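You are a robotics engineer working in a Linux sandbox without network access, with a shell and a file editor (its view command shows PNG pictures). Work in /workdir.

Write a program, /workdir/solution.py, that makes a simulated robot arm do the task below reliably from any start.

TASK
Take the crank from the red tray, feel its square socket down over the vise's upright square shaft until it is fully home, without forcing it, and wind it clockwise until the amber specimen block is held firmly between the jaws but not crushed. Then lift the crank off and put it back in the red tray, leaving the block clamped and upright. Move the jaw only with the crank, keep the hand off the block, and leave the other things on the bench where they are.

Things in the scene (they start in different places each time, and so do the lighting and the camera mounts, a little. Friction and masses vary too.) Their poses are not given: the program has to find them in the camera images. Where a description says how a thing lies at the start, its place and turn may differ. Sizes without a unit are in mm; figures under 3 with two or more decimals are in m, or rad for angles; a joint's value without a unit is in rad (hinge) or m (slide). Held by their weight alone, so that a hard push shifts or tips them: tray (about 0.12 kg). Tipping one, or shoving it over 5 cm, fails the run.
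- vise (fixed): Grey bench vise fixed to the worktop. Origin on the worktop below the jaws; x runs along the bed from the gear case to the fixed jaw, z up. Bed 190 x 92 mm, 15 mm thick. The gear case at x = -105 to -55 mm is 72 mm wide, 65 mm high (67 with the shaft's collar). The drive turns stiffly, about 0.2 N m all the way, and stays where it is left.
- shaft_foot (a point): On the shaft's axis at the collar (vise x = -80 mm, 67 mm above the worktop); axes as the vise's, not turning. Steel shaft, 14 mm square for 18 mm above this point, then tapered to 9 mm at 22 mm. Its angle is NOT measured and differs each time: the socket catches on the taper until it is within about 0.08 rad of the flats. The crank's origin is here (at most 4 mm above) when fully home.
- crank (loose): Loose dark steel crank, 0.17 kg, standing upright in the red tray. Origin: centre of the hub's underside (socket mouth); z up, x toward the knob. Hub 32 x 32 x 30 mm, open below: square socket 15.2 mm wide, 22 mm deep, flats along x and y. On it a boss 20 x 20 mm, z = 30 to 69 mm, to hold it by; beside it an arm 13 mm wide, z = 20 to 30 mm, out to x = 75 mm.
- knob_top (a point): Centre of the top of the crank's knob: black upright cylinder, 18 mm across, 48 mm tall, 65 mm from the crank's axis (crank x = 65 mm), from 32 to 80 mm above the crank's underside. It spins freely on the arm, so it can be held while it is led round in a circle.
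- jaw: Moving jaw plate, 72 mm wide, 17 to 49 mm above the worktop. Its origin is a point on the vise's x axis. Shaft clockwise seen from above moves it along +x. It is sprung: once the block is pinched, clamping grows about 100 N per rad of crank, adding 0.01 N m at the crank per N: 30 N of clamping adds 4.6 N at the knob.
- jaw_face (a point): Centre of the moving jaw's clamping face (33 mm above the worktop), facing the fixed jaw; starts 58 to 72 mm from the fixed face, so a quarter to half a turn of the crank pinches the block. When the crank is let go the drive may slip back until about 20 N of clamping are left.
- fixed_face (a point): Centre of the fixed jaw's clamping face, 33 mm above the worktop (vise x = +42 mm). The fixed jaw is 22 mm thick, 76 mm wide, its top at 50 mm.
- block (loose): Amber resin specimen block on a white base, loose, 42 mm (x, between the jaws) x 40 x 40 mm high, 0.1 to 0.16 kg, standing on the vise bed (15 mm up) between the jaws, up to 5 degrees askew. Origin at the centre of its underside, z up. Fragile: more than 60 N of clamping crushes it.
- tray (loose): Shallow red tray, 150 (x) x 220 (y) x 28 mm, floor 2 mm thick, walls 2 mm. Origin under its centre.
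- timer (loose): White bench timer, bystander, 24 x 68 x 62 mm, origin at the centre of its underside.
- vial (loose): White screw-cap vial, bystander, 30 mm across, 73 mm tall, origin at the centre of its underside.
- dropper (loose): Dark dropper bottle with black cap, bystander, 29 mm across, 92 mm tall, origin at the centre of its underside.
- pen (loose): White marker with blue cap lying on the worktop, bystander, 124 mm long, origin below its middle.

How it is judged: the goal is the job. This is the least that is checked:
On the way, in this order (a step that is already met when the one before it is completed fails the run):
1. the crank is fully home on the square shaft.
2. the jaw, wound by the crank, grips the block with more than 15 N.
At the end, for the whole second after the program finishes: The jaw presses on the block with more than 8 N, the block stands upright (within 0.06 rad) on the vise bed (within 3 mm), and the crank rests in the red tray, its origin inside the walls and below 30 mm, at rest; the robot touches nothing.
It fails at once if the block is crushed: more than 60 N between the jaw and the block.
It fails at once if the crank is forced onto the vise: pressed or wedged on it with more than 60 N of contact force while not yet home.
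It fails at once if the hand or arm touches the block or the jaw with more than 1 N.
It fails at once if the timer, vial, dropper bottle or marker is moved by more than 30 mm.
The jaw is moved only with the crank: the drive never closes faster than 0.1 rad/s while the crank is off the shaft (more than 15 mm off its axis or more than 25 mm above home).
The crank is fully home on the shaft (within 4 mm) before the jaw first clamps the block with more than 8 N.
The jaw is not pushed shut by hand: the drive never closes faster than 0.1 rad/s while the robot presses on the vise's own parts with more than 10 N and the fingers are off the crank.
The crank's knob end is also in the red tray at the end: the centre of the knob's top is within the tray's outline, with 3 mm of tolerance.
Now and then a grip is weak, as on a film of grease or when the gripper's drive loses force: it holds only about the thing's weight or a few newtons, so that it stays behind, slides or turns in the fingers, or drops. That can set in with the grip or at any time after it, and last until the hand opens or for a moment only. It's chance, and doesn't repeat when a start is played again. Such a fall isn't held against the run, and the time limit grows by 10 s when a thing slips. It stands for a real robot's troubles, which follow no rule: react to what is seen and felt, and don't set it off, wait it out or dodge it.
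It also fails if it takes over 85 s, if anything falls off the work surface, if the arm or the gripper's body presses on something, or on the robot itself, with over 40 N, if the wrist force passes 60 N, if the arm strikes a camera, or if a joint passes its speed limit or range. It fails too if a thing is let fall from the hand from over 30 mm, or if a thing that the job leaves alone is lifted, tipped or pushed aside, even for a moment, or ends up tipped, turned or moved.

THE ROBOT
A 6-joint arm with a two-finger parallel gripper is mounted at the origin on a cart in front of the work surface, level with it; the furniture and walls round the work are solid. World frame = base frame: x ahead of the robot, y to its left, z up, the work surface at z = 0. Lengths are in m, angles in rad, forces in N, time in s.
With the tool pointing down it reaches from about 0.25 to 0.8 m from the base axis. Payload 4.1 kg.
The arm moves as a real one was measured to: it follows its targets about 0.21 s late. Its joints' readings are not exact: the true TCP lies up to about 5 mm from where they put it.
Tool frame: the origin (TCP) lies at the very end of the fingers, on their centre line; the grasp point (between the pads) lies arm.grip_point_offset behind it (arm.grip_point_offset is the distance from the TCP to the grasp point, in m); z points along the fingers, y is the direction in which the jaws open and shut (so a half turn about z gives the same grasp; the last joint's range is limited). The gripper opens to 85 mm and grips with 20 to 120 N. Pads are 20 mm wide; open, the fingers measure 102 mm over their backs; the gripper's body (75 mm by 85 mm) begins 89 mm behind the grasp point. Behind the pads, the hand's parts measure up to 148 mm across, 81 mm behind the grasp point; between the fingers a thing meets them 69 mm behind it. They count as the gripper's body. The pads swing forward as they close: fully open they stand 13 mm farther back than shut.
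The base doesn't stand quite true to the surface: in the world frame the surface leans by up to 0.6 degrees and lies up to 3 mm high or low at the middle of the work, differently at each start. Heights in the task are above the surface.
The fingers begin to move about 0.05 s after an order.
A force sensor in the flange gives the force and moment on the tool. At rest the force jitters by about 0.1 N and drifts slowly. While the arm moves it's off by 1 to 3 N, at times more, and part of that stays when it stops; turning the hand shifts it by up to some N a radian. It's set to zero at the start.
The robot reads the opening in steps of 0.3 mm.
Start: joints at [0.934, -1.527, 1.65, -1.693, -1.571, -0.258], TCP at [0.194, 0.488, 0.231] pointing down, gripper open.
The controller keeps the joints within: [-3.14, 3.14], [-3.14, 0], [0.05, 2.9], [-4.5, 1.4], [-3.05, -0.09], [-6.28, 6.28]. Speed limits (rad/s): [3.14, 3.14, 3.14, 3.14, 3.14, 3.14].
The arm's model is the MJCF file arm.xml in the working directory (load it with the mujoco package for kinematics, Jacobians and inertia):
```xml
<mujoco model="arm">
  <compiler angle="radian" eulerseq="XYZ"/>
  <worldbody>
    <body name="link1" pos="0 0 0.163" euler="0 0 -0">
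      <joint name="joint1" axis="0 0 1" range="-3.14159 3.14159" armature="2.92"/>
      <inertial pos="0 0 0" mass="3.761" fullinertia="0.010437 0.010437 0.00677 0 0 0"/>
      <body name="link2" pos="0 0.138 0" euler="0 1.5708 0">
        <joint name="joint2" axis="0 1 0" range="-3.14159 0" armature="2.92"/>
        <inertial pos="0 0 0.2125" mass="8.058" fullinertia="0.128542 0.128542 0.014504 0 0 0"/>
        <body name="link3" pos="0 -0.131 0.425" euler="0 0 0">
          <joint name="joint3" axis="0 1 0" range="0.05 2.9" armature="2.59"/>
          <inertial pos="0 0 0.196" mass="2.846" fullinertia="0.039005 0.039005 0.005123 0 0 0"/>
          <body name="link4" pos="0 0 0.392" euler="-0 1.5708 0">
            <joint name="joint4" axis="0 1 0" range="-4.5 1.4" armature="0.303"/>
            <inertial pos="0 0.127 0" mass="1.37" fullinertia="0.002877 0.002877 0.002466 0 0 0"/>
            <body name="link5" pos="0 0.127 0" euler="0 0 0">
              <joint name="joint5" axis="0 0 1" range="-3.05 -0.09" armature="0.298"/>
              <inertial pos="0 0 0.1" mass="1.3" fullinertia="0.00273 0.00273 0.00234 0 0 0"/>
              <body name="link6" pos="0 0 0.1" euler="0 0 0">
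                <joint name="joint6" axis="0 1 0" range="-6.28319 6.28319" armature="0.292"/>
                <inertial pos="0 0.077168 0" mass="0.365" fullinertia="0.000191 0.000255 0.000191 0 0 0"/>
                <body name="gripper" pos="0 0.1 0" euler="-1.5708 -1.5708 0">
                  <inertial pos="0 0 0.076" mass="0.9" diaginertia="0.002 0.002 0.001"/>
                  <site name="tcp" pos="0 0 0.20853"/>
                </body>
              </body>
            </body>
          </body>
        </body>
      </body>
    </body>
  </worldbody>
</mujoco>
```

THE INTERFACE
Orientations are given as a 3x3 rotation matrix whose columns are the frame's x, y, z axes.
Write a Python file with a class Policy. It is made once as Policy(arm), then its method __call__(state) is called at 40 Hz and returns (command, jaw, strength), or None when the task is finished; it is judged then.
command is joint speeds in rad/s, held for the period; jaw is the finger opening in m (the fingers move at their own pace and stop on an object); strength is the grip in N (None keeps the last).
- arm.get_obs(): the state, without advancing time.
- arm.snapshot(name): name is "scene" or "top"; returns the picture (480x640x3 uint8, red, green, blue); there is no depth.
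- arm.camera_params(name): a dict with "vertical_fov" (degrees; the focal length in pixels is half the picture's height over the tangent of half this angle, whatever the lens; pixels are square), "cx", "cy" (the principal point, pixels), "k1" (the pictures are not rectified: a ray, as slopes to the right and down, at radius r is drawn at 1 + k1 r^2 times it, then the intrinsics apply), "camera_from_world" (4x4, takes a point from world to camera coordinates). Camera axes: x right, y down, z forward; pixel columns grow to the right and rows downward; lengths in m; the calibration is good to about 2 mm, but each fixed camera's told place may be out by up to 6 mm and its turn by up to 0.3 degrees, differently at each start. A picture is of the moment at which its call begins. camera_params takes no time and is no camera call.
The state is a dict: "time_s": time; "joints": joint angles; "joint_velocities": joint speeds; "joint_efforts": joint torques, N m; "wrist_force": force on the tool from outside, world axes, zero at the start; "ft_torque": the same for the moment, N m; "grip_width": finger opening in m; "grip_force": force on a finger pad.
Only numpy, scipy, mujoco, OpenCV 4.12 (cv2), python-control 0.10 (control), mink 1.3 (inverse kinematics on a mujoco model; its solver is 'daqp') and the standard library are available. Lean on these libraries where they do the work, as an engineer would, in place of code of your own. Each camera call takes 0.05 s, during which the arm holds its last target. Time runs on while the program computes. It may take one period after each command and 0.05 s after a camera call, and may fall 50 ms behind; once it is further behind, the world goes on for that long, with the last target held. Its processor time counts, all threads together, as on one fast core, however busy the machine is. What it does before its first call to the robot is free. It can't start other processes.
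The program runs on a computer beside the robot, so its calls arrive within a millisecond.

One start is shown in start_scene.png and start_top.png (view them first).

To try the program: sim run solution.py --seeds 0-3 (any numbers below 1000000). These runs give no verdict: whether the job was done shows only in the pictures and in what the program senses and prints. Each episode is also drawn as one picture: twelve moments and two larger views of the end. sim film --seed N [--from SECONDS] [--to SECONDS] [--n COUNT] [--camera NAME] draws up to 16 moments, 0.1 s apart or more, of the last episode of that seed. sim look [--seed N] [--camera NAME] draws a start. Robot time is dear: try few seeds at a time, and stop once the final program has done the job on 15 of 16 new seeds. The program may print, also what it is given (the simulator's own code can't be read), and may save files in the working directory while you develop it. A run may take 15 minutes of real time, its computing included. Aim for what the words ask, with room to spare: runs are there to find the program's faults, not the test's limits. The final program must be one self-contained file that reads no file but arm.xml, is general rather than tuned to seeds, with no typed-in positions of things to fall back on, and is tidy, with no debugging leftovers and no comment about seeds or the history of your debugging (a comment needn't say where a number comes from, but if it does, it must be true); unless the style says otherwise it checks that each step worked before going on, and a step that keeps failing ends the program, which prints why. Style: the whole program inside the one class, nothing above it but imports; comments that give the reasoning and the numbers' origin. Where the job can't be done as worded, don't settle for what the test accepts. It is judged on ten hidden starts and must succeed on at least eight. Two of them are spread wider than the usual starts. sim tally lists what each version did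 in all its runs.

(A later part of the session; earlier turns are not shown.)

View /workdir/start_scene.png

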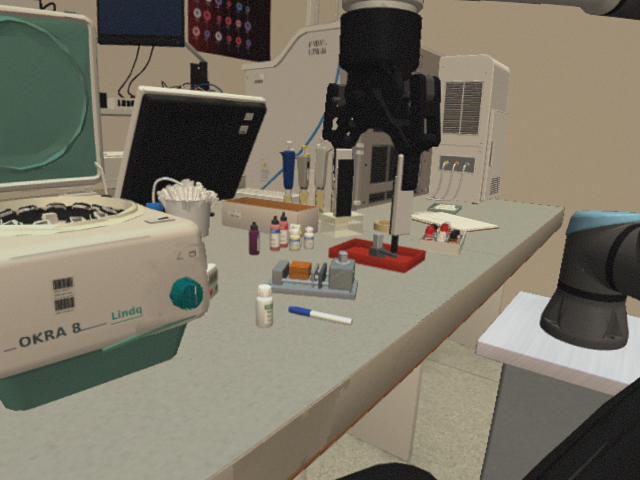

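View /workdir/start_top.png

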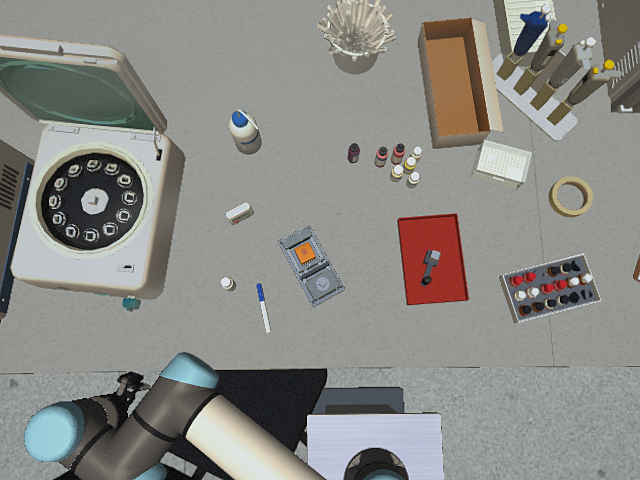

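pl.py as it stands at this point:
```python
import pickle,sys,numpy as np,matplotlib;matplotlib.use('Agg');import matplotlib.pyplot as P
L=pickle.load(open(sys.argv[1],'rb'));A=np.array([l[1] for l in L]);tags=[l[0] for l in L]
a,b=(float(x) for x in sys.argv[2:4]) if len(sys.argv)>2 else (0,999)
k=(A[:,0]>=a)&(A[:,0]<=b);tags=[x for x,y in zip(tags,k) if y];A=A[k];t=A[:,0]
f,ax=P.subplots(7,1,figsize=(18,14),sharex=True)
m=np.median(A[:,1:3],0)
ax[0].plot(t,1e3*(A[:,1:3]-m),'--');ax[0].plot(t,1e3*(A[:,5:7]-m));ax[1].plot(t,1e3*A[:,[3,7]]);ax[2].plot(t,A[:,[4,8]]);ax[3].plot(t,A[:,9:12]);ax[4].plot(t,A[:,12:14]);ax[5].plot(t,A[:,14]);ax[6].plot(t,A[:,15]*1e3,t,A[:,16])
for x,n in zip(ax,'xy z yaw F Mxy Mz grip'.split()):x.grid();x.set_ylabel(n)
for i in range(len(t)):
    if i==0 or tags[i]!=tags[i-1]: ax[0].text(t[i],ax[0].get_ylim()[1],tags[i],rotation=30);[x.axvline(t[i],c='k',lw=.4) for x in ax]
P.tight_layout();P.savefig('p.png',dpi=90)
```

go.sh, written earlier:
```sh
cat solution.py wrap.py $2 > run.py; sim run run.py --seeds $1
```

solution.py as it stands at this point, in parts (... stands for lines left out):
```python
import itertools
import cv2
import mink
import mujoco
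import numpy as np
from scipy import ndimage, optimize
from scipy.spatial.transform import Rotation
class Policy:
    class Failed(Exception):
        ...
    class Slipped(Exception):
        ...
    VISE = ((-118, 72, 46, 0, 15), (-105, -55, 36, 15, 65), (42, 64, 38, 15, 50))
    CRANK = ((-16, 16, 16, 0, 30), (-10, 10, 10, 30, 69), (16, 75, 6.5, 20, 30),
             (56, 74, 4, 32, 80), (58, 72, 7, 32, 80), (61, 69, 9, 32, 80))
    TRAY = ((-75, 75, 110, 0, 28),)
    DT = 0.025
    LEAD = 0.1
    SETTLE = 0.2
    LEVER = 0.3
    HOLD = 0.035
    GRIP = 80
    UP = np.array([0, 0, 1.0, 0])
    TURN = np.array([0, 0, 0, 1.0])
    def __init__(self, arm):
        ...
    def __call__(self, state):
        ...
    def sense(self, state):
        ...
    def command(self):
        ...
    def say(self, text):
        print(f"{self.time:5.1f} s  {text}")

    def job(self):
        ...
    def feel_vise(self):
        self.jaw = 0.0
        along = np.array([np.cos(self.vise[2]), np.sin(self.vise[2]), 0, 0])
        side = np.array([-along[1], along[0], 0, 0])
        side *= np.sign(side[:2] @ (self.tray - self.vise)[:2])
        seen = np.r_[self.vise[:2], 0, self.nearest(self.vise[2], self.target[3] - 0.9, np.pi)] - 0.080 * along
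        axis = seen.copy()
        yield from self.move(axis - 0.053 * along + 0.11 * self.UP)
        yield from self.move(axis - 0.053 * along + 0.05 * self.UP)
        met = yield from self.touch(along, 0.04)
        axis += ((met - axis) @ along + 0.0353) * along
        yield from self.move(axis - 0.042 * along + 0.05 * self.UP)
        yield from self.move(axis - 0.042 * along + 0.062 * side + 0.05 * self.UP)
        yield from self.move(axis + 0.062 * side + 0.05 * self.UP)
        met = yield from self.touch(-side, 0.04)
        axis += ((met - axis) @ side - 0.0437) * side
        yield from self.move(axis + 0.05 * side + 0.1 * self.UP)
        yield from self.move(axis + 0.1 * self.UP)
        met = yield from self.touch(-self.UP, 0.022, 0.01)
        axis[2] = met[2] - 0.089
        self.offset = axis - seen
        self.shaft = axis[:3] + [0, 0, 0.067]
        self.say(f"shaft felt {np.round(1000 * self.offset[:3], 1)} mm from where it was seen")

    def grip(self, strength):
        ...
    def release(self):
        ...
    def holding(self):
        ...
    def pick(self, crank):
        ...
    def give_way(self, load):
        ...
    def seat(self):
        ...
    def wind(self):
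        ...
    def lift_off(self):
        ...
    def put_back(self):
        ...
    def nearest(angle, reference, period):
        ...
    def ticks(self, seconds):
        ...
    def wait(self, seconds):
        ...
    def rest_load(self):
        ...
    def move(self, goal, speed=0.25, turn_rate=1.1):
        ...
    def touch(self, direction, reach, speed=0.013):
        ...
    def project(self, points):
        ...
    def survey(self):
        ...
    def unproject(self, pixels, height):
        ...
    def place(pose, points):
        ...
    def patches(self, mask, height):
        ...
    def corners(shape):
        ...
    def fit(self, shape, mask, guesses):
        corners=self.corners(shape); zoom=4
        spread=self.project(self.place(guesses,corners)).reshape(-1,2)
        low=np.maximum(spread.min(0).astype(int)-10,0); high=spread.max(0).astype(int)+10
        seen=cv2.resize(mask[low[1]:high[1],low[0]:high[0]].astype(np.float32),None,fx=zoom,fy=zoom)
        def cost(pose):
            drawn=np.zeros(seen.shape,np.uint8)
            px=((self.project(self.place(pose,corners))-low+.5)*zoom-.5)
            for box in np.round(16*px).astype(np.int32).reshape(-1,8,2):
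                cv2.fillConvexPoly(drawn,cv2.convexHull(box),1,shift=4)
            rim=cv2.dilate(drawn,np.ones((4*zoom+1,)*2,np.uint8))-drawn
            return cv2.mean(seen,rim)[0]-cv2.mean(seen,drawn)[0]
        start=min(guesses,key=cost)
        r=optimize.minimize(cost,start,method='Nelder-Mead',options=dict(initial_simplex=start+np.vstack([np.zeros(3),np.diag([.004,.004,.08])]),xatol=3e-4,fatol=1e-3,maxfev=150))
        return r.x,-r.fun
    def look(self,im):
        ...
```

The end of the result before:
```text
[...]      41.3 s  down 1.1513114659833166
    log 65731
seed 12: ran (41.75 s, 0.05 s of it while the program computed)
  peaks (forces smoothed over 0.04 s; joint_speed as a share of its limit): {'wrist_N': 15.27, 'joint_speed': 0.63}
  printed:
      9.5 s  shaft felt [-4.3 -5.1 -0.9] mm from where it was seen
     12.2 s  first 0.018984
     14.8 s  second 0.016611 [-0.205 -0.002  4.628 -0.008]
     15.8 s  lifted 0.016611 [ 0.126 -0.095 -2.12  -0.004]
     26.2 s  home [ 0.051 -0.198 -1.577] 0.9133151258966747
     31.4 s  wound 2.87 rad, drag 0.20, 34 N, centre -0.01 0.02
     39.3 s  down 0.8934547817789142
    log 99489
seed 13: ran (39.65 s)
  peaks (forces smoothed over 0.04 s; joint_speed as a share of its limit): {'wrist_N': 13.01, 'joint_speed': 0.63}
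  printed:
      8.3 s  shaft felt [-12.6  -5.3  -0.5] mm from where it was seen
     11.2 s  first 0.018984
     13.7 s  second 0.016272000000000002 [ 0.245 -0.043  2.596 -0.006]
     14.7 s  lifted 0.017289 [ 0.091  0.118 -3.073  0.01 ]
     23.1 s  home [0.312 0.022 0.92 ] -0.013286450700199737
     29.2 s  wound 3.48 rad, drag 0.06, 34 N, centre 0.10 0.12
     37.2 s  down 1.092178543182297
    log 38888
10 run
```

```bash
cd /workdir; python pl.py data/log68514.pkl 12 40; cp p.png p1.png;  python pl.py data/log38888.pkl 10 40; cp p.png p2.png
```

View /workdir/p1.png

View /workdir/p2.png

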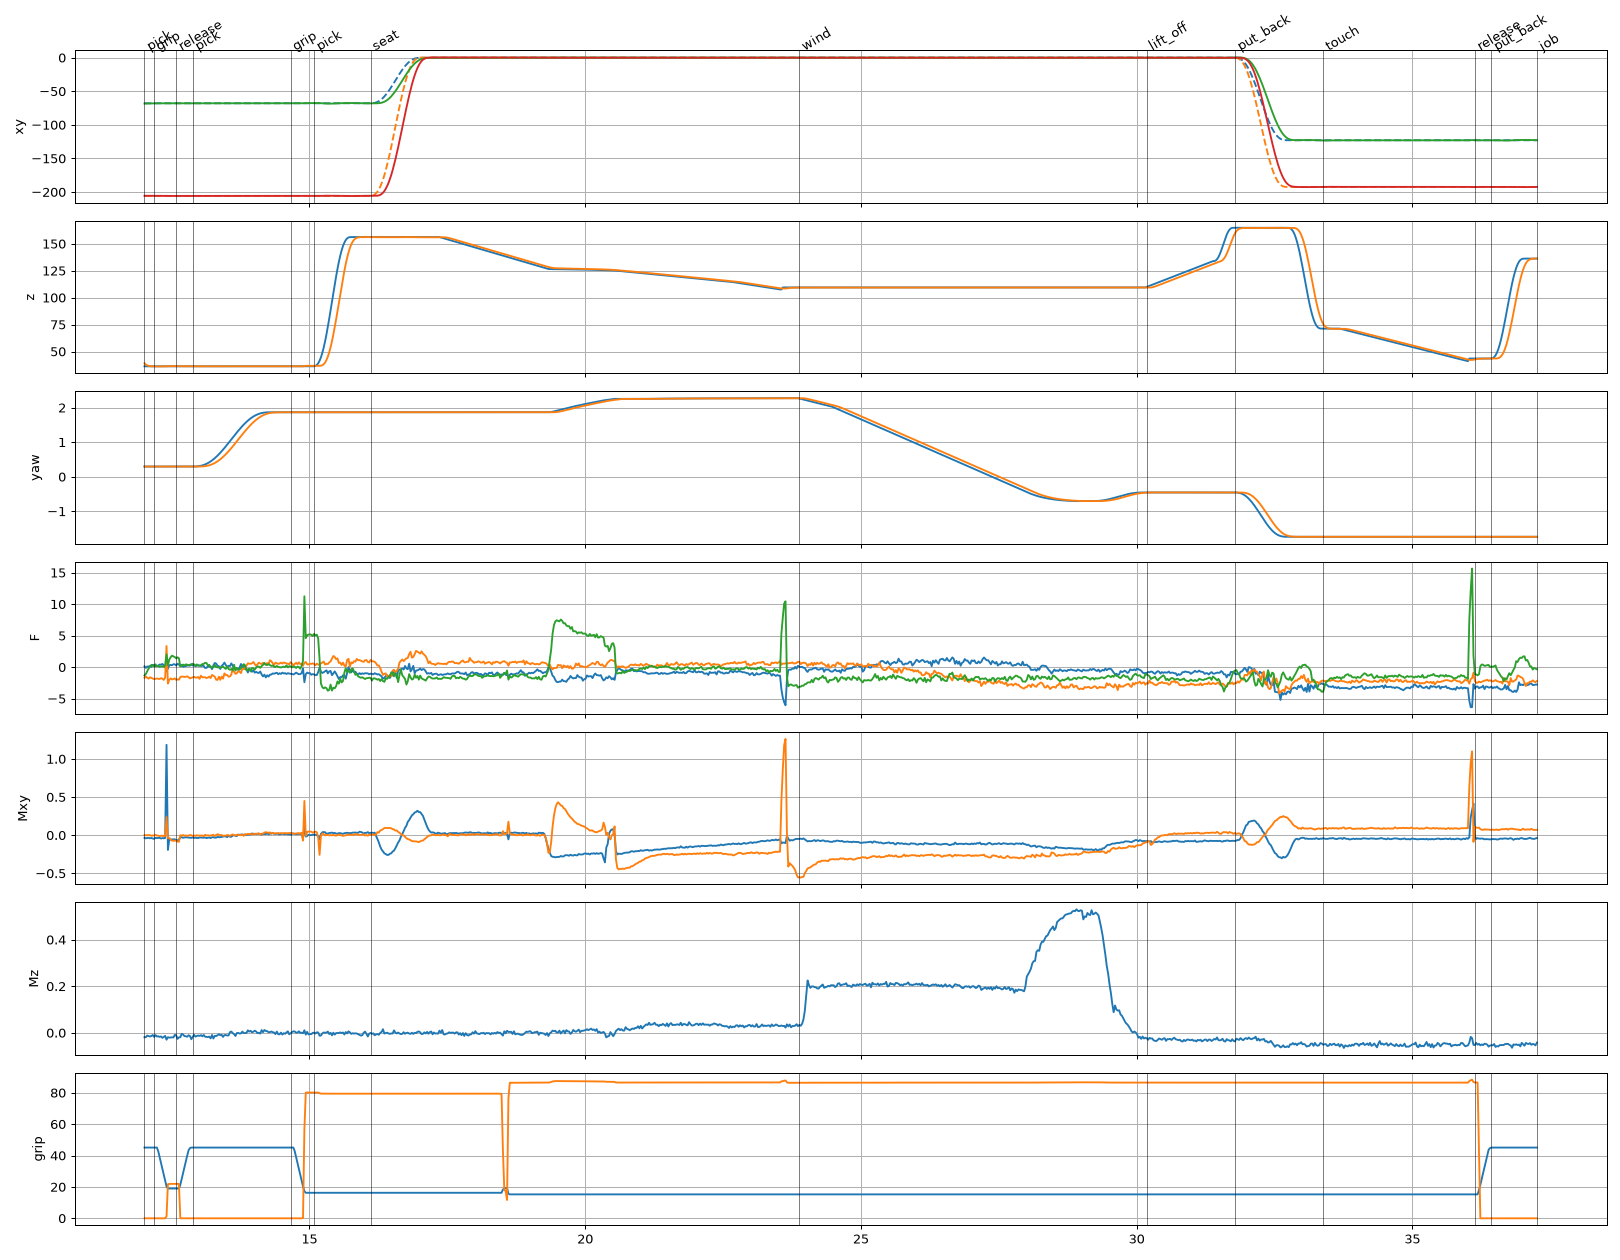

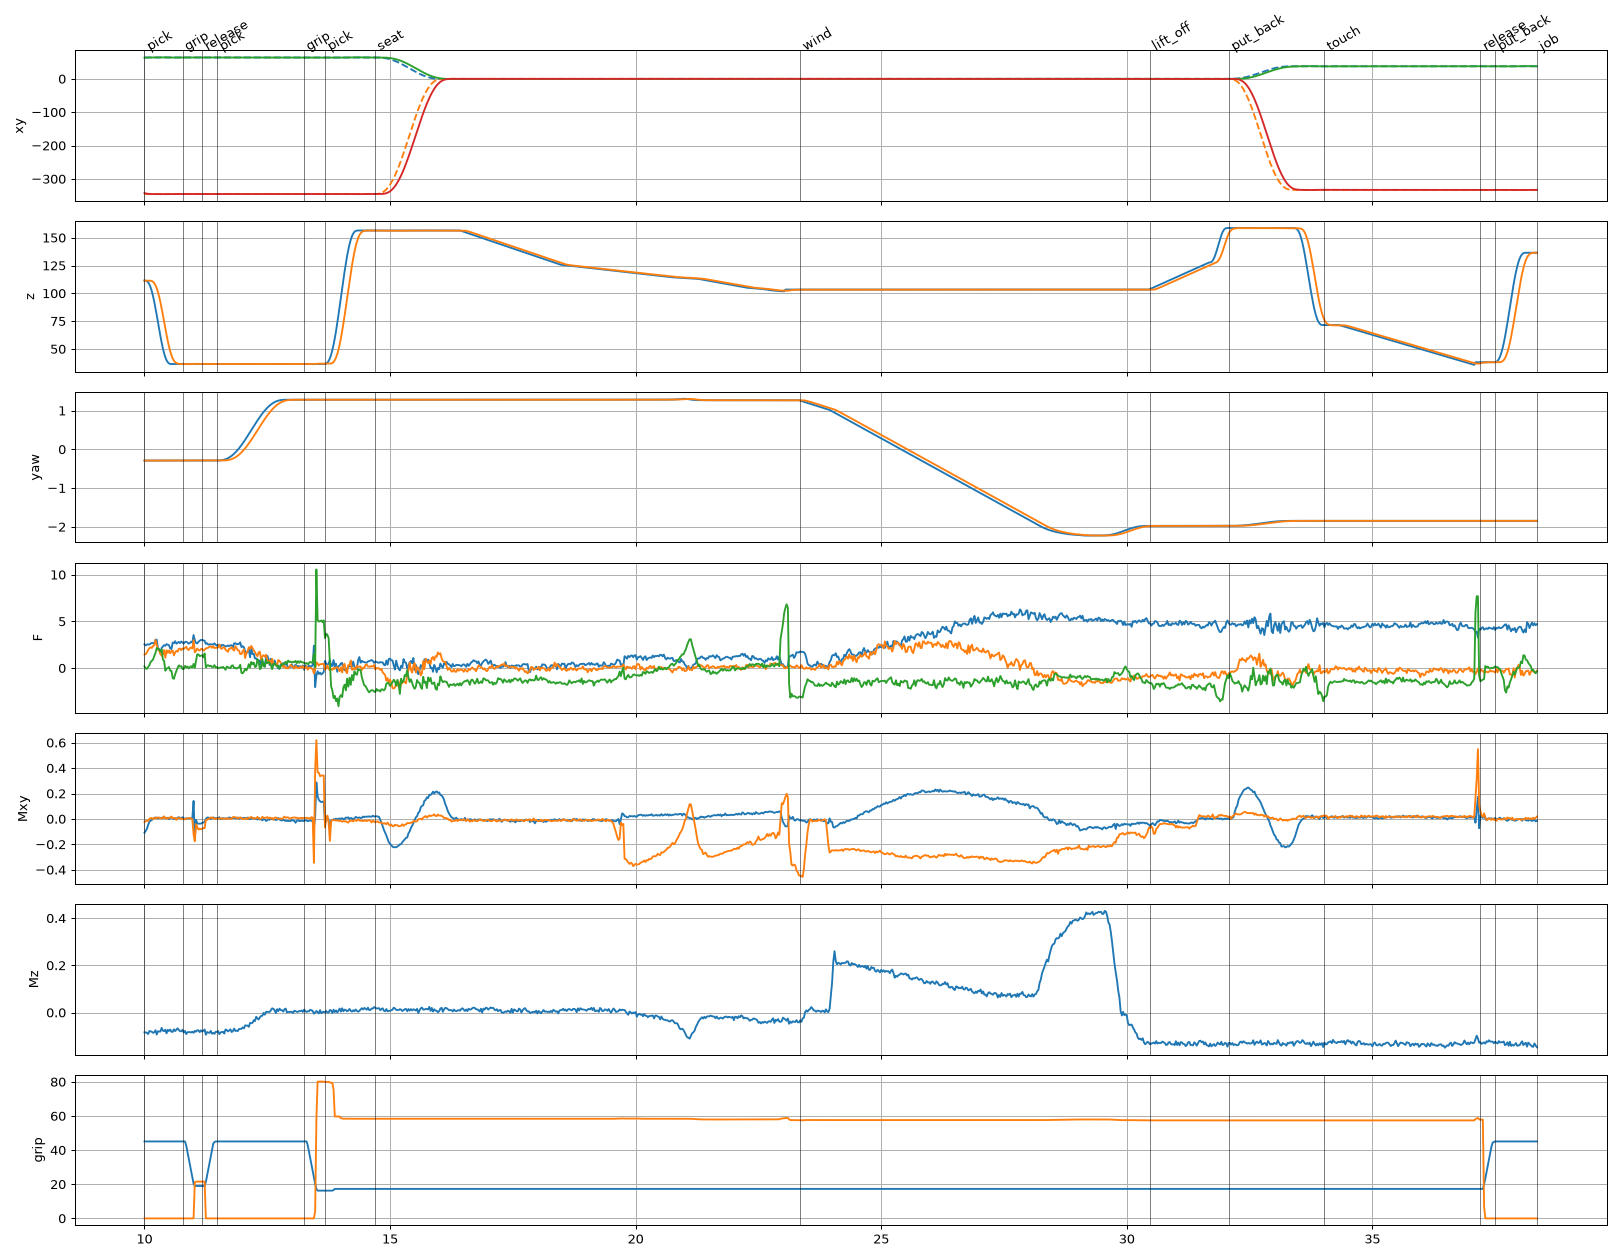

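```bash
cd /workdir; cat > solution.py <<'E'
import itertools

import cv2
import mink
import mujoco
import numpy as np
from scipy import ndimage, optimize


class Policy:
    """Fits the crank on the vise, clamps the block and returns the crank.

    Camera and arm together can be out by over 10 mm, while the socket only finds
    the shaft from 1 to 3 mm away. So the top camera gives rough poses, the
    fingertips measure the vise, and the rest is done by feel. The crank is held by
    its boss, on the last joint's axis: that joint alone winds it, and the moment
    about the vertical tells the clamping force.

    Each step is a generator that moves self.target and yields once per period.
    Poses of the hand and the crank are (x, y, z, yaw), and a load is the matching
    (Fx, Fy, Fz, Mz). Units are m, rad, N and s unless stated.
    """

    class Failed(Exception):
        """The job cannot go on."""

    class Lost(Exception):
        """The crank is not in the hand and has to be looked for."""

    # Outlines as boxes (x from, x to, half width, z from, z to) in mm, from the task's
    # sizes; where the bed lies along x was read off pictures. Three boxes make the knob.
    VISE = ((-118, 72, 46, 0, 15), (-105, -55, 36, 15, 65), (42, 64, 38, 15, 50))
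    CRANK = ((-16, 16, 16, 0, 30), (-10, 10, 10, 30, 69), (16, 75, 6.5, 20, 30),
             (56, 74, 4, 32, 80), (58, 72, 7, 32, 80), (61, 69, 9, 32, 80))
    TRAY = ((-75, 75, 110, 0, 28),)

    DT = 0.025
    LEAD = 0.1      # cancels most of the arm's smoothing, measured as 0.12 s after a 0.09 s delay
    SETTLE = 0.2    # the lag that is left, with a margin
    LEVER = 0.3     # measured moment at the sensor per newton sideways at the fingertips
    FLEX = 4.6e-5   # measured: the opening reads this much low per newton of grip
    GRIP = 80       # across the 20 mm boss this bears about 1.6 N m; winding takes 0.55
    OPEN = 0.045    # clears the boss's 28 mm diagonal, yet fits between boss and knob
    HOLD = 0.035    # fingertips above the crank's underside: 5 mm clear of the hub
    CLEAR = 0.058   # carrying height above home: 22 mm of shaft, 34 mm the boss can slide
    CLAMP = 33      # midway between the 8 N that must remain and the 60 N that crush
    UP = np.array([0, 0, 1.0, 0])
    TURN = np.array([0, 0, 0, 1.0])

    def __init__(self, arm):
        self.arm = arm
        self.camera = arm.camera_params("top")
        self.focal = 240 / np.tan(np.radians(self.camera["vertical_fov"]) / 2)
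        model = mujoco.MjModel.from_xml_path("arm.xml")
        self.ordered = mink.Configuration(model)
        self.measured = mink.Configuration(model)
        self.task = mink.FrameTask("tcp", "site", position_cost=1.0, orientation_cost=0.3)
        self.target = None
        self.speeds = np.zeros(6)
        self.jaw, self.strength = 0.0, self.GRIP
        self.free_torques = []  # (yaw, moment) while winding with the jaw still free
        self.clamp = 0.0        # the highest clamping force felt so far
        self.steps = self.job()

    def __call__(self, state):
        self.sense(state)
        try:
            next(self.steps)
        except StopIteration:
            return None
        except self.Failed as reason:
            self.say(f"giving up: {reason}")
            return None
        return self.command(), self.jaw, self.strength

    def say(self, text):
        print(f"{self.time:5.1f} s  {text}")

    # ---------------------------------------------------------------- the job

    def job(self):
        parked = self.target.copy()
        self.first_picture = self.arm.snapshot("top")
        self.vise = self.find_vise(self.first_picture)
        self.tray = self.find_tray(self.first_picture)
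        crank = self.find_crank(self.first_picture)
        yield from self.feel_vise()
        for _ in range(4):
            try:
                yield from self.use_crank(crank)
            except self.Lost as reason:
                self.say(f"{reason}; looking for it")
                yield from self.let_go()
            # From where it started, the arm hides none of the work from the camera.
            yield from self.rise()
            yield from self.move(parked, speed=0.3)
            yield from self.wait(self.SETTLE)
            picture = self.arm.snapshot("top")
            self.tray = self.find_tray(picture)
            crank = self.find_crank(picture)
            if self.clamp >= self.CLAMP and self.in_tray(crank):
                self.say("done: the block is clamped and the crank is seen in the tray")
                return
        raise self.Failed("the crank keeps getting away")

    def use_crank(self, crank):
        """Does what is left of the job, starting from where the crank was seen."""
        if crank[2] > 0.05:
            yield from self.pick_on_shaft(crank[3])
        else:
            yield from self.pick(crank + self.offset)
            if self.clamp >= self.CLAMP:
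                yield from self.put_back()
                return
            if not (yield from self.seat()):
                # Most likely it has shifted in the fingers; a new pick centres it.
                yield from self.put_back()
                raise self.Lost("the crank would not go on and was set down")
        yield from self.clamp_block()
        yield from self.take_off()
        yield from self.put_back()

    def feel_vise(self):
        """Finds the shaft in the arm's own coordinates with three touches of the shut fingers."""
        along = self.heading(self.vise[3])
        side = self.heading(self.vise[3] + np.pi / 2)
        side *= np.sign(side @ (self.tray - self.vise))  # the tray is lower than the fingers go
        seen = self.vise - 0.080 * along
        seen[3] = self.nearest(seen[3], self.target[3] - self.swing(seen, self.target), np.pi)
        axis = seen.copy()
        # Hand to shaft at contact: half the gear case (25, 36 mm) plus the measured half
        # size of the fingertips. The margin exceeds the stated errors added up (18 mm).
        back, flank, margin = 0.0355, 0.0437, 0.020
        low, high = 0.050 * self.UP, 0.100 * self.UP

        yield from self.move(axis - (back + margin) * along + 0.130 * self.UP)
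        yield from self.move(axis - (back + margin) * along + low)
        met = yield from self.must_touch(along, 2 * margin, "the back of the gear case")
        axis += ((met - axis) @ along + back) * along

        beside = axis + (flank + margin) * side + low
        yield from self.move(self.target - 0.007 * along)
        yield from self.move(beside - (back + 0.007) * along)
        yield from self.move(beside)
        met = yield from self.must_touch(-side, 2 * margin, "the side of the gear case")
        axis += ((met - axis) @ side - flank) * side

        yield from self.move(axis + (flank + 0.007) * side + high)
        yield from self.move(axis + high)
        met = yield from self.must_touch(-self.UP, 0.022, "the top of the shaft")
        axis[2] = met[2] - 0.089

        self.offset = axis - seen  # corrects everything else the camera saw as well
        self.shaft_foot = axis[:3] + [0, 0, 0.067]
        self.say(f"shaft felt {np.round(1000 * self.offset[:3], 1)} mm from where it was seen")

    def pick(self, crank):
        """Takes the standing crank with its socket on the hand's axis.

        A light pinch across the arm centres the boss one way and the grip along the arm
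        the other. Held so, the pads bear the knob's overhang without relying on friction.
        """
        grasp = self.grasp_pose(crank)
        across = grasp + np.copysign(np.pi / 2, self.target[3] - grasp[3]) * self.TURN
        yield from self.travel(across)
        yield from self.move(across + 0.030 * self.UP)
        if (yield from self.touch(-self.UP, 0.030, speed=0.02)) is not None:
            grasp[2] = self.target[2] = self.target[2] + 0.004
        yield from self.close(20)
        yield from self.let_go()
        yield from self.move(grasp)
        for _ in range(3):
            empty = yield from self.rest_load()
            yield from self.close(self.GRIP)
            self.check_held("the fingers missed the crank")
            yield from self.move(grasp + 0.008 * self.UP, speed=0.025)
            weight = empty[2] - (yield from self.rest_load())[2]
            if self.firm() and weight > 0.8:  # half of the crank's 1.7 N
                yield from self.rise()
                return
            self.say("weak grip on lifting; gripping again")
            yield from self.touch(-self.UP, 0.008)
            yield from self.let_go()
            yield from self.move(grasp)
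        raise self.Lost("the crank stays behind")

    def pick_on_shaft(self, yaw):
        grasp = self.grasp_pose(np.r_[self.shaft_foot, yaw])
        if self.free_torques:  # resume at the wrist angle that the drag was measured at
            grasp[3] = self.nearest(grasp[3], self.free_torques[-1][0], np.pi)
            self.knob_turn = yaw - grasp[3]
        yield from self.travel(grasp)
        yield from self.move(grasp + 0.020 * self.UP)
        self.zero = yield from self.rest_load()
        yield from self.regrip_on_shaft()

    def seat(self):
        """Feels the socket down the shaft and says whether it got home.

        The hand sinks until it presses with 10 N, turns only while the taper holds it up,
        and yields sideways. It turns back when it meets 0.1 N m, half of what moves the drive.
        """
        self.check_held("the crank slid out on the way up")
        home = np.r_[self.shaft_foot, self.target[3]] + self.HOLD * self.UP
        yield from self.move(home + self.CLEAR * self.UP)
        self.zero = yield from self.rest_load()
        way, reversed_at, reversals, lowest, drift = 1, self.time, 0, np.inf, 0.0
        for _ in self.ticks(20):
            self.check_held("the crank fell before it was on the shaft")
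            load = self.load - self.zero - drift * self.TURN
            height = self.pose[2] - home[2]
            if height < lowest - 0.0007:
                lowest, reversals = height, 0
            # A crank that has slid in the fingers bottoms with the hand too high. It shows
            # by being stopped both ways, whereas on the taper one way leads down.
            if load[2] > 8 and (height < 0.003 or reversals >= 2):
                break
            if abs(self.target[3] - home[3]) > 1.9:  # the flats come round every 1.57 rad
                return False
            if -way * load[3] > 0.1 and self.time - reversed_at > 0.4:
                way, reversed_at, reversals = -way, self.time, reversals + 1
            turn = np.clip(0.06 * (load[2] - 2), 0, 0.4) * self.DT
            drift += load[3] * turn  # the sensor's zero wanders as the hand turns
            if load[2] > 2 or 0.014 < height < 0.026 or abs(self.target[3] - home[3]) > 0.01:
                sink = 0.0004 * (10 - load[2]) + 0.003 * (load[2] < 2)
            else:
                sink = 0.013
            self.target += way * turn * self.TURN - sink * self.DT * self.UP
            self.give_way()
            yield
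        else:
            return False
        self.target[2] = self.pose[2] + 0.001  # takes the pressure off the collar
        yield from self.wait(0.3)
        if abs(height) > 0.003 or not self.firm():
            self.say("the crank may have slid in the fingers; checking its height")
            yield from self.regrip_on_shaft()
        self.say("the crank is home")
        return True

    def regrip_on_shaft(self):
        """Lets go, presses on the hub to make sure that it is home, and grips afresh."""
        yield from self.let_go()
        self.jaw = 0.027  # wider than the boss, narrower than the hub
        hub_top = self.shaft_foot[2] + 0.030
        met = yield from self.touch(-self.UP, self.target[2] - hub_top + 0.004, force=6)
        if met is None or met[2] > hub_top + 0.003:
            raise self.Lost("the crank is not home on the shaft")
        yield from self.move(met + (self.HOLD - 0.030) * self.UP)
        yield from self.wait(self.SETTLE)
        yield from self.close(self.GRIP)
        self.check_held("the fingers missed the crank on the shaft")

    def clamp_block(self):
        for _ in range(4):
            if self.clamp >= self.CLAMP:
                return
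            yield from self.wind()
            # Ease the drive back to the 20 N it holds by itself rather than let it spring
            # back. That takes about 0.22 rad, and the socket's play absorbs the rest. After
            # a slip it also undoes the hand's lead, which a new grip would force on the drive.
            yield from self.move(self.target + 0.25 * self.TURN, turn_rate=0.25)
            if self.clamp < self.CLAMP:
                self.say("weak grip while winding; gripping again")
                yield from self.regrip_on_shaft()
        if self.clamp < self.CLAMP:
            raise self.Failed("the crank keeps slipping while it is wound")

    def wind(self):
        """Winds clockwise until the block is clamped or the grip gives.

        Clamping is the moment's rise over the drive's drag, at 0.01 N m per N. The sensor's
        zero was seen to wander by 0.17 N m in half a turn, so the drag is taken from shortly
        before the rise.
        """
        start, torques = self.pose[3], []
        while self.firm() and self.clamp < self.CLAMP:
            yaw = self.pose[3]
            torques.append(self.load[3])
            torque = np.median(torques[-5:])
            if start - yaw > 0.35 and self.clamp < 10:  # the socket's play is taken up
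                self.free_torques.append((yaw, torque))
            earlier = [moment for angle, moment in self.free_torques if angle > yaw + 0.25]
            if self.clamp < 10:
                self.drag = np.median(earlier[-12:]) if earlier else self.zero[3] + 0.2
            self.clamp = max(self.clamp, (torque - self.drag) / 0.01)
            if start - yaw > 4.4:  # half a turn, the play and 60 N make under 4 rad
                raise self.Failed("the jaw has met nothing after well over half a turn")
            # Slowing down as the force grows keeps the lag's overshoot to about 2 N.
            self.target[3] -= np.clip(0.02 * (self.CLAMP + 3 - self.clamp), 0.1, 0.7) * self.DT
            self.give_way()
            yield
        self.say(f"wound {start - self.pose[3]:.2f} rad, clamping about {self.clamp:.0f} N")

    def take_off(self):
        """Draws the crank off the shaft, pulling with at most 25 N."""
        for _ in range(3):
            off = self.target[2] + 0.024
            for _ in self.ticks(4):
                # Past the shaft's square part it could no longer be left standing there.
                if not self.firm() and self.target[2] < off - 0.010:
                    break
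                if self.target[2] >= off:
                    return
                pull = self.zero[2] - self.load[2]
                self.target[2] += 0.02 * np.clip(1 - pull / 25, -1, 1) * self.DT
                self.give_way()
                yield
            self.say("the crank is not coming off; gripping again")
            yield from self.regrip_on_shaft()
        raise self.Failed("the crank will not come off the shaft")

    def put_back(self):
        """Stands the crank along the middle of the tray, feeling for the floor."""
        yield from self.rise()
        self.check_held("the crank slid out over the shaft")
        # Of the two ways round, the nearer one that keeps the last joint off its limits.
        yaw = self.nearest(self.tray[3], np.clip(self.target[3], -np.pi, np.pi), np.pi)
        spot = np.r_[self.tray[:2], 0.002 + self.HOLD, yaw] + self.offset
        spot -= 0.030 * self.heading(yaw + self.knob_turn)
        yield from self.move(np.r_[spot[:2], self.target[2], yaw])
        self.check_held("the crank fell on the way to the tray")
        yield from self.move(spot + 0.036 * self.UP)  # it may hang up to 34 mm low
        self.check_held("the crank fell over the tray")
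        if (yield from self.touch(-self.UP, 0.048)) is None:
            raise self.Lost("the crank was not felt to land")
        yield from self.let_go()

    # ---------------------------------------------------------------- the hand

    def grasp_pose(self, crank):
        """The hand's pose on the boss, turned so that the last joint has room to wind."""
        yaw = self.nearest(crank[3] + np.pi / 2, 1.8, np.pi)
        self.knob_turn = crank[3] - yaw
        return np.r_[crank[:3], yaw] + self.HOLD * self.UP

    def close(self, strength):
        """Shuts the fingers and waits until the reading stays within one 0.3 mm step."""
        self.jaw, self.strength = 0.0, strength
        widths = []
        for _ in self.ticks(1.5):
            yield
            widths.append(self.width)
            if len(widths) > 8 and np.ptp(widths[-7:]) < 0.0004:
                return

    def let_go(self):
        self.jaw = self.OPEN
        yield from self.wait(0.35)

    def firm(self):
        """The boss lies flat between the pads, which press as hard as ordered."""
        return abs(self.width - 0.020) < 0.0015 and self.squeeze > 0.8 * self.GRIP

    def check_held(self, complaint):
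        if not 0.016 < self.width < 0.030:
            raise self.Lost(complaint)

    # ---------------------------------------------------------------- the arm

    def sense(self, state):
        self.measured.update(state["joints"])
        tcp = self.measured.get_transform_frame_to_world("tcp", "site")
        yaw = tcp.rotation().compute_yaw_radians()
        if self.target is None:
            self.ordered.update(state["joints"])
            self.target = np.r_[tcp.translation(), yaw]
        self.pose = np.r_[tcp.translation(), self.nearest(yaw, self.target[3], 2 * np.pi)]
        # Sideways force is taken from the moments, which wander far less as the hand turns.
        mx, my, mz = state["ft_torque"]
        self.load = np.array([-my / self.LEVER, mx / self.LEVER, state["wrist_force"][2], mz])
        self.squeeze = state["grip_force"]
        self.width = state["grip_width"] + self.FLEX * self.squeeze
        self.time = state["time_s"]

    def command(self):
        """Joint speeds that bring the ordered joints to the target, well within 3.14 rad/s."""
        turn = mink.SO3.from_rpy_radians(np.pi, 0, self.target[3])
        self.task.set_target(mink.SE3.from_rotation_and_translation(turn, self.target[:3]))
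        before = self.ordered.q
        for _ in range(2):
            step = mink.solve_ik(self.ordered, [self.task], self.DT, "daqp", damping=1e-8)
            self.ordered.integrate_inplace(step, self.DT)
        lead = self.LEAD / self.DT
        wanted = (self.ordered.q - before) / self.DT
        command = np.clip(wanted + lead * (wanted - self.speeds), -2.5, 2.5)
        # Whatever was clipped off is made up in the following periods.
        self.speeds = (command + lead * self.speeds) / (1 + lead)
        self.ordered.update(before + self.speeds * self.DT)
        return command

    def ticks(self, seconds):
        return range(int(np.ceil(seconds / self.DT)))

    def wait(self, seconds):
        for _ in self.ticks(seconds):
            yield

    def rest_load(self):
        yield from self.wait(self.SETTLE)
        loads = []
        for _ in range(5):
            yield
            loads.append(self.load)
        return np.mean(loads, axis=0)

    def move(self, goal, speed=0.25, turn_rate=1.1):
        """A straight minimum-jerk move within these mean rates and 1.5 m/s^2."""
        start, change = self.target.copy(), goal - self.target
        length = np.linalg.norm(change[:3])
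        wrist_turn = abs(change[3] - self.swing(start, goal))
        seconds = max(length / speed, wrist_turn / turn_rate, np.sqrt(4 * length), 0.15)
        for u in np.linspace(0, 1, len(self.ticks(seconds)) + 1)[1:]:
            self.target = start + change * u ** 3 * (10 - 15 * u + 6 * u * u)
            yield

    def rise(self):
        """Goes straight up to the carrying height, which clears every bystander too."""
        height = self.shaft_foot[2] + self.HOLD + self.CLEAR
        if self.target[2] < height - 0.001:
            yield from self.move(self.target + (height - self.target[2]) * self.UP)

    def travel(self, goal):
        """Brings the empty hand, open, to the carrying height over the goal."""
        yield from self.rise()
        self.jaw = self.OPEN
        yield from self.move(np.r_[goal[:2], self.shaft_foot[2] + self.HOLD + self.CLEAR, goal[3]])

    def touch(self, direction, reach, speed=0.013, force=3):
        """Creeps on until something resists; returns the pose of first contact, or None.

        At the usual speed the lag adds about 15 N before the hand has drawn back.
        """
        zero = yield from self.rest_load()
        for _ in self.ticks(reach / speed):
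            self.target += direction * speed * self.DT
            yield
            push = (zero - self.load) @ direction
            if push > force:
                met = self.pose - direction * push / 14000  # the hand's measured give, N/m
                self.target = met - 0.0005 * direction
                yield from self.wait(0.1)
                return met
        return None

    def must_touch(self, direction, reach, name):
        met = yield from self.touch(direction, reach)
        if met is None:
            raise self.Failed(f"{name} is not where the camera saw it")
        return met

    def give_way(self):
        """Lets the shaft centre the hand, ignoring the 1 N that the reading wanders.

        Against the measured 6.5 N/mm this settles in 0.3 s, slowly enough for the lag.
        """
        force = (self.load - self.zero)[:2]
        size = np.linalg.norm(force)
        if size > 1:
            self.target[:2] += 0.0005 * force * (1 - 1 / size) * self.DT

    # ---------------------------------------------------------------- seeing

    def find_vise(self, picture):
        """Finds the amber block, then fits the vise's outline round it."""
        hue, saturation, value = cv2.split(cv2.cvtColor(picture, cv2.COLOR_RGB2HSV))
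        amber = (hue >= 7) & (hue <= 22) & (saturation > 115) & (value > 70)
        block = self.find_patch(amber, 0.055, (0.040, 0.042), "the amber block")
        column, row = self.project(np.r_[block[:2], 0.055]).astype(int)
        around = picture[max(row - 70, 0):row + 70, max(column - 70, 0):column + 70]
        bench = np.median(around, axis=(0, 1))
        other = np.linalg.norm(picture - bench, axis=2) > 0.07 * np.linalg.norm(bench)
        # In pictures the block stands near vise x = 12 mm, and a true fit scores about 0.9.
        guesses = self.poses_around(block, 0.012)
        score, vise = self.fit(self.corners(self.VISE), self.solid(other & ~self.red(picture)), guesses)
        if score < 0.6:
            raise self.Failed("the vise cannot be made out round the block")
        return vise

    def find_tray(self, picture):
        return self.find_patch(self.red(picture), 0.028, (0.150, 0.220), "the red tray")

    def find_crank(self, picture):
        """Fits the crank to what is not red in the tray, or is new since the first picture."""
        tray = np.zeros(picture.shape[:2], np.uint8)
        outline = self.project(self.place(self.tray, self.corners(self.TRAY)))
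        cv2.fillConvexPoly(tray, cv2.convexHull(np.round(outline).astype(np.int32)), 1)
        inside = cv2.erode(tray, np.ones((5, 5))) > 0
        new = cv2.absdiff(picture, self.first_picture).max(axis=2) > 20  # the noise is about 2
        mask = self.solid(ndimage.binary_opening((inside | new) & ~self.red(picture)))
        corners = self.corners(self.CRANK)
        shaft = self.vise - 0.080 * self.heading(self.vise[3]) + 0.067 * self.UP
        fits = [(0.0, None)]
        for centre, size in self.patches(mask, 0.040):
            if not 0.050 < size[1] < 0.200:
                continue
            fits.append(self.fit(corners, mask, self.poses_around(centre + 0.002 * self.UP, 0.030)))
            if np.linalg.norm((centre - shaft)[:2]) < 0.080:
                score, pose = self.fit(corners, mask, self.poses_around(shaft, 0))
                if score > 0.5 and np.linalg.norm((pose - shaft)[:2]) < 0.005:
                    return pose
        score, pose = max(fits, key=lambda fit: fit[0])
        if score < 0.6:
            raise self.Failed("the crank cannot be seen standing anywhere")
        return pose

    def in_tray(self, crank):
        """Whether the whole crank is inside the tray's outline."""
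        points = self.place(crank, self.corners(self.CRANK)) - self.tray[:3]
        local = self.place(-self.tray[3] * self.TURN, points)
        return bool(np.all(np.abs(local[:, :2]) < [0.075, 0.110]))

    @staticmethod
    def red(picture):
        hue, saturation, value = cv2.split(cv2.cvtColor(picture, cv2.COLOR_RGB2HSV))
        return ((hue < 7) | (hue > 170)) & (saturation > 100) & (value > 35)

    @staticmethod
    def solid(mask):
        closed = cv2.morphologyEx(mask.astype(np.uint8), cv2.MORPH_CLOSE, np.ones((3, 3)))
        return ndimage.binary_fill_holes(closed)

    def patches(self, mask, height):
        """The mask's patches as rectangles at that height: pose (x the short way) and size."""
        contours, _ = cv2.findContours(mask.astype(np.uint8), cv2.RETR_EXTERNAL, cv2.CHAIN_APPROX_NONE)
        for contour in contours:
            if len(contour) > 30:
                centre, size, angle = cv2.minAreaRect(np.float32(1000 * self.unproject(contour, height)))
                yaw = np.radians(angle if size[0] < size[1] else angle + 90)
                yield np.r_[np.divide(centre, 1000), 0, yaw], np.sort(size) / 1000

    def find_patch(self, mask, height, size, name):
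        """The pose of the patch nearest in size, which must be right to within 40 %."""
        found = [(np.abs(seen / size - 1).max(), pose) for pose, seen in self.patches(mask, height)]
        error, pose = min(found, key=lambda patch: patch[0], default=(1, None))
        if error > 0.4:
            raise self.Failed(f"{name} cannot be seen")
        return pose

    def fit(self, corners, mask, guesses):
        """Slides and turns the boxes' silhouette onto the mask, from the best of the guesses.

        Returns (score, pose); the score is the mask's share inside the silhouette less its
        share in a two-pixel rim. A pixel is 2.5 mm, so drawing is done four times finer.
        """
        zoom = 4
        reach = np.vstack([self.project(self.place(guess, corners)) for guess in guesses])
        low = np.maximum(reach.min(axis=0).astype(int) - 10, 0)
        high = reach.max(axis=0).astype(int) + 10
        seen = cv2.resize(np.float32(mask[low[1]:high[1], low[0]:high[0]]), None, fx=zoom, fy=zoom)

        def cost(pose):
            pixels = (self.project(self.place(pose, corners)) - low + 0.5) * zoom - 0.5
            drawn = np.zeros(seen.shape, np.uint8)
            for box in np.round(16 * pixels).astype(np.int32).reshape(-1, 8, 2):
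                cv2.fillConvexPoly(drawn, cv2.convexHull(box), 1, shift=4)
            rim = cv2.dilate(drawn, np.ones((4 * zoom + 1, 4 * zoom + 1), np.uint8)) - drawn
            return cv2.mean(seen, rim)[0] - cv2.mean(seen, drawn)[0]

        start = min(guesses, key=cost)
        steps = np.array([[0.004, 0, 0, 0], [0, 0.004, 0, 0], [0, 0, 0, 0.08]])
        options = dict(initial_simplex=np.eye(4, 3), xatol=0.02, fatol=1e-3, maxfev=150)
        best = optimize.minimize(lambda x: cost(start + x @ steps), np.zeros(3),
                                 method="Nelder-Mead", options=options)
        return -best.fun, start + best.x @ steps

    # ---------------------------------------------------------------- geometry

    def project(self, points):
        pose = np.asarray(self.camera["camera_from_world"])
        local = points @ pose[:3, :3].T + pose[:3, 3]
        slopes = local[..., :2] / local[..., 2:]
        slopes *= 1 + self.camera["k1"] * (slopes ** 2).sum(axis=-1, keepdims=True)
        return self.focal * slopes + [self.camera["cx"], self.camera["cy"]]

    def unproject(self, pixels, height):
        """Where the pixels' rays cross the level plane at that height, as (x, y)."""
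        lens = self.camera
        matrix = np.array([[self.focal, 0, lens["cx"]], [0, self.focal, lens["cy"]], [0, 0, 1]])
        slopes = cv2.undistortPoints(np.float64(pixels), matrix, np.array([lens["k1"], 0, 0, 0]))[:, 0]
        pose = np.linalg.inv(lens["camera_from_world"])
        rays = np.c_[slopes, np.ones(len(slopes))] @ pose[:3, :3].T
        return pose[:2, 3] + rays[:, :2] * (height - pose[2, 3]) / rays[:, 2:]

    @staticmethod
    def corners(boxes):
        return np.array([corner for x0, x1, half, z0, z1 in boxes
                         for corner in itertools.product((x0, x1), (-half, half), (z0, z1))]) / 1000

    @staticmethod
    def place(pose, points):
        cos, sin = np.cos(pose[3]), np.sin(pose[3])
        return pose[:3] + points @ np.array([[cos, sin, 0], [-sin, cos, 0], [0, 0, 1]])

    def poses_around(self, point, ahead):
        """Poses facing every way, each with the point that far along its x axis."""
        return [np.r_[point[:3], yaw] - ahead * self.heading(yaw)
                for yaw in np.arange(-np.pi, np.pi, 0.15)]

    @staticmethod
    def heading(yaw):
        return np.array([np.cos(yaw), np.sin(yaw), 0, 0])

    @staticmethod
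    def swing(start, goal):
        """About how far the base joint turns between two poses."""
        return np.arctan2(goal[1], goal[0]) - np.arctan2(start[1], start[0])

    @staticmethod
    def nearest(angle, reference, period):
        return angle + period * np.round((reference - angle) / period)
E
cat >> wrap.py <<'E'
    def fit(s,c,m,g):
        r=_P.fit(s,c,m,g);print('     fit',round(r[0],2),r[1]);return r
    def find_crank(s,p):
        k=int(s.camera['camera_from_world'][0][3]*1e7)%100000
        s.n=getattr(s,'n',-1)+1
        if s.n: pickle.dump((p,s.first_picture,s.camera),open(f'data/pic{k}_{s.n}.pkl','wb'))
        return _P.find_crank(s,p)
E
cat > drop.py <<'E'
_Q=Policy
class Policy(_Q):
    # test only: opens the fingers once, somewhere between tray and vise
    def __call__(s,st):
        r=_Q.__call__(s,st)
        if r is None: return r
        if not hasattr(s,'frac'): s.frac=np.random.default_rng(int(s.camera['camera_from_world'][0][3]*1e7)).uniform(0,1.3);s.t0=None;s.ts=None
        if s.ts is None and s.log[-1][0]=='seat': s.ts=s.time;print('drop at',s.frac)
        if s.ts and 0<s.time-s.ts-s.frac<.2: return r[0],.022,r[2]
        return r
E
sh go.sh 14-21 drop.py | grep -v drawn
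```

```text
seed 14: ran (22.56 s, 0.08 s of it while the program computed)
  peaks (forces smoothed over 0.04 s; joint_speed as a share of its limit): {'wrist_N': 13.31, 'joint_speed': 0.63}
  printed:
         fit 0.91 [0.59  0.087 0.    0.435]
         fit 0.84 [ 0.593 -0.13   0.002  2.895]
      9.4 s  shaft felt [ -2.5 -11.4  -1.9] mm from where it was seen
    drop at 0.8964990593988622
     18.8 s  the crank fell before it was on the shaft; looking for it
         fit 0.39 [ 0.241  0.597  0.002 -1.986]
         fit 0.47 [0.39  0.14  0.002 2.582]
     21.2 s  giving up: the crank cannot be seen standing anywhere
    log 85943
seed 15: ran (71.22 s, 0.14 s of it while the program computed)
  peaks (forces smoothed over 0.04 s; joint_speed as a share of its limit): {'wrist_N': 16.42, 'joint_speed': 0.66}
  printed:
         fit 0.93 [ 0.589  0.019  0.    -0.542]
         fit 0.86 [ 0.579 -0.178  0.002  2.99 ]
     10.2 s  shaft felt [-3.6 -4.2 -4.7] mm from where it was seen
    drop at 0.8441688860798813
     19.8 s  the crank fell before it was on the shaft; looking for it
         fit 0.42 [ 0.243  0.601  0.002 -1.841]
         fit 0.71 [ 0.473  0.141  0.002 -1.679]
         fit 0.09 [ 0.524  0.061  0.067 -3.155]
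     29.6 s  the fingers missed the crank; looking for it
         fit 0.4 [ 0.244  0.604  0.002 -1.815]
         fit 0.74 [ 0.493  0.129  0.002 -1.968]
         fit 0.09 [ 0.52   0.06   0.067 -3.091]
     41.3 s  weak grip on lifting; gripping again
     53.8 s  the crank is home
     58.5 s  wound 2.67 rad, clamping about 33 N
         fit 0.42 [ 0.242  0.598  0.002 -1.86 ]
         fit 0.87 [ 0.539 -0.189  0.002  3.051]
         fit 0.37 [ 0.557  0.029  0.002 -0.292]
         fit 0.11 [ 0.502  0.059  0.067 -0.919]
     69.8 s  done: the block is clamped and the crank is seen in the tray
    log 92458
seed 16: ran (24.22 s, 0.07 s of it while the program computed)
  peaks (forces smoothed over 0.04 s; joint_speed as a share of its limit): {'wrist_N': 16.9, 'joint_speed': 0.63}
  printed:
         fit 0.87 [ 0.571  0.128  0.    -0.188]
         fit 0.83 [ 0.573 -0.211  0.002  3.029]
     10.3 s  shaft felt [0.9 2.9 1.2] mm from where it was seen
    drop at 0.6308734623416791
     20.8 s  the crank fell before it was on the shaft; looking for it
         fit 0.41 [ 0.237  0.58   0.002 -2.364]
         fit 0.26 [ 0.427  0.103  0.002 -2.317]
     22.9 s  giving up: the crank cannot be seen standing anywhere
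    log 94618
seed 17: stopped at 50.10 s: the force at the wrist passed 60 N (50.1 s, 0.07 s of it while the program computed)
  peaks (forces smoothed over 0.04 s; joint_speed as a share of its limit): {'wrist_N': 61.02, 'joint_speed': 0.69}
  printed:
         fit 0.89 [ 0.514  0.023  0.    -0.163]
         fit 0.85 [ 0.497 -0.199  0.002  2.901]
     10.2 s  shaft felt [ 1.1 -5.8 -0.9] mm from where it was seen
    drop at 0.4220830832211873
     19.8 s  the crank fell before it was on the shaft; looking for it
         fit 0.31 [ 0.235  0.593  0.002 -2.319]
         fit 0.64 [ 0.384 -0.028  0.002  2.783]
     30.3 s  weak grip on lifting; gripping again
     43.4 s  the crank may have slid in the fingers; checking its height
     44.5 s  the crank is not home on the shaft; looking for it
         fit 0.34 [ 0.246  0.58   0.002 -2.565]
         fit 0.55 [ 0.435  0.025  0.002 -2.061]
         fit 0.68 [ 0.431  0.035  0.067 -2.053]
seed 18: ran (22.99 s, 0.07 s of it while the program computed)
  peaks (forces smoothed over 0.04 s; joint_speed as a share of its limit): {'wrist_N': 18.02, 'joint_speed': 0.66}
  printed:
         fit 0.92 [ 0.522  0.185  0.    -0.503]
         fit 0.83 [ 0.512 -0.148  0.002 -2.723]
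      9.1 s  shaft felt [-5.1 -6.  -0.3] mm from where it was seen
    drop at 0.2357377004370278
     19.7 s  the crank fell before it was on the shaft; looking for it
         fit 0.31 [ 0.255  0.572  0.002 -2.959]
         fit 0.27 [ 0.436 -0.102  0.002  1.867]
         fit 0.28 [ 0.626 -0.08   0.002 -1.52 ]
     21.6 s  giving up: the crank cannot be seen standing anywhere
    log 57596
seed 19: stopped at 95.01 s: out of time (95.01 s, 0.08 s of it while the program computed)
  peaks (forces smoothed over 0.04 s; joint_speed as a share of its limit): {'wrist_N': 18.51, 'joint_speed': 0.7}
  printed:
         fit 0.92 [ 0.508  0.181  0.    -0.53 ]
         fit 0.83 [ 0.554 -0.17   0.002  2.958]
      9.0 s  shaft felt [-6.4 -8.3 -1.6] mm from where it was seen
    drop at 0.6196224370301715
     19.8 s  the crank fell before it was on the shaft; looking for it
         fit 0.3 [ 0.248  0.588  0.002 -2.767]
         fit 0.77 [0.437 0.017 0.002 2.9  ]
     29.9 s  weak grip on lifting; gripping again
     47.5 s  the crank would not go on and was set down; looking for it
         fit 0.42 [ 0.249  0.596  0.002 -1.919]
         fit 0.84 [ 0.515 -0.171  0.002  1.525]
     79.9 s  the crank would not go on and was set down; looking for it
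         fit 0.28 [ 0.245  0.594  0.002 -2.658]
         fit 0.84 [ 0.576 -0.172  0.002  3.073]
seed 20: ran (43.41 s, 0.08 s of it while the program computed)
  peaks (forces smoothed over 0.04 s; joint_speed as a share of its limit): {'wrist_N': 15.18, 'joint_speed': 0.69}
  printed:
         fit 0.8 [0.584 0.123 0.    0.028]
         fit 0.84 [ 0.501 -0.156  0.002 -2.999]
     10.3 s  shaft felt [-3.   3.  -1.2] mm from where it was seen
    drop at 1.1922887632172827
     20.2 s  the crank fell before it was on the shaft; looking for it
         fit 0.32 [ 0.236  0.576  0.002 -2.371]
         fit 0.67 [0.423 0.108 0.002 3.007]
     29.3 s  the fingers missed the crank; looking for it
         fit 0.3 [ 0.246  0.563  0.002 -2.64 ]
         fit 0.7 [ 0.417  0.113  0.002 -2.487]
     39.0 s  the fingers missed the crank; looking for it
         fit 0.34 [ 0.237  0.576  0.002 -2.335]
         fit 0.52 [ 0.412  0.113  0.002 -1.593]
     42.1 s  giving up: the crank cannot be seen standing anywhere
    log 24695
seed 21: ran (22.52 s, 0.07 s of it while the program computed)
  peaks (forces smoothed over 0.04 s; joint_speed as a share of its limit): {'wrist_N': 17.14, 'joint_speed': 0.63}
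  printed:
         fit 0.88 [ 0.536  0.136  0.    -0.495]
         fit 0.85 [ 0.471 -0.198  0.002  3.098]
      8.7 s  shaft felt [-9.3 -6.4  1.2] mm from where it was seen
    drop at 0.07289738964545411
     19.2 s  the crank fell before it was on the shaft; looking for it
         fit 0.37 [ 0.243  0.596  0.002 -2.253]
         fit 0.3 [ 0.385 -0.239  0.002  1.553]
         fit 0.42 [ 0.568 -0.122  0.002 -1.349]
     21.2 s  giving up: the crank cannot be seen standing anywhere
    log 18964
8 run
```

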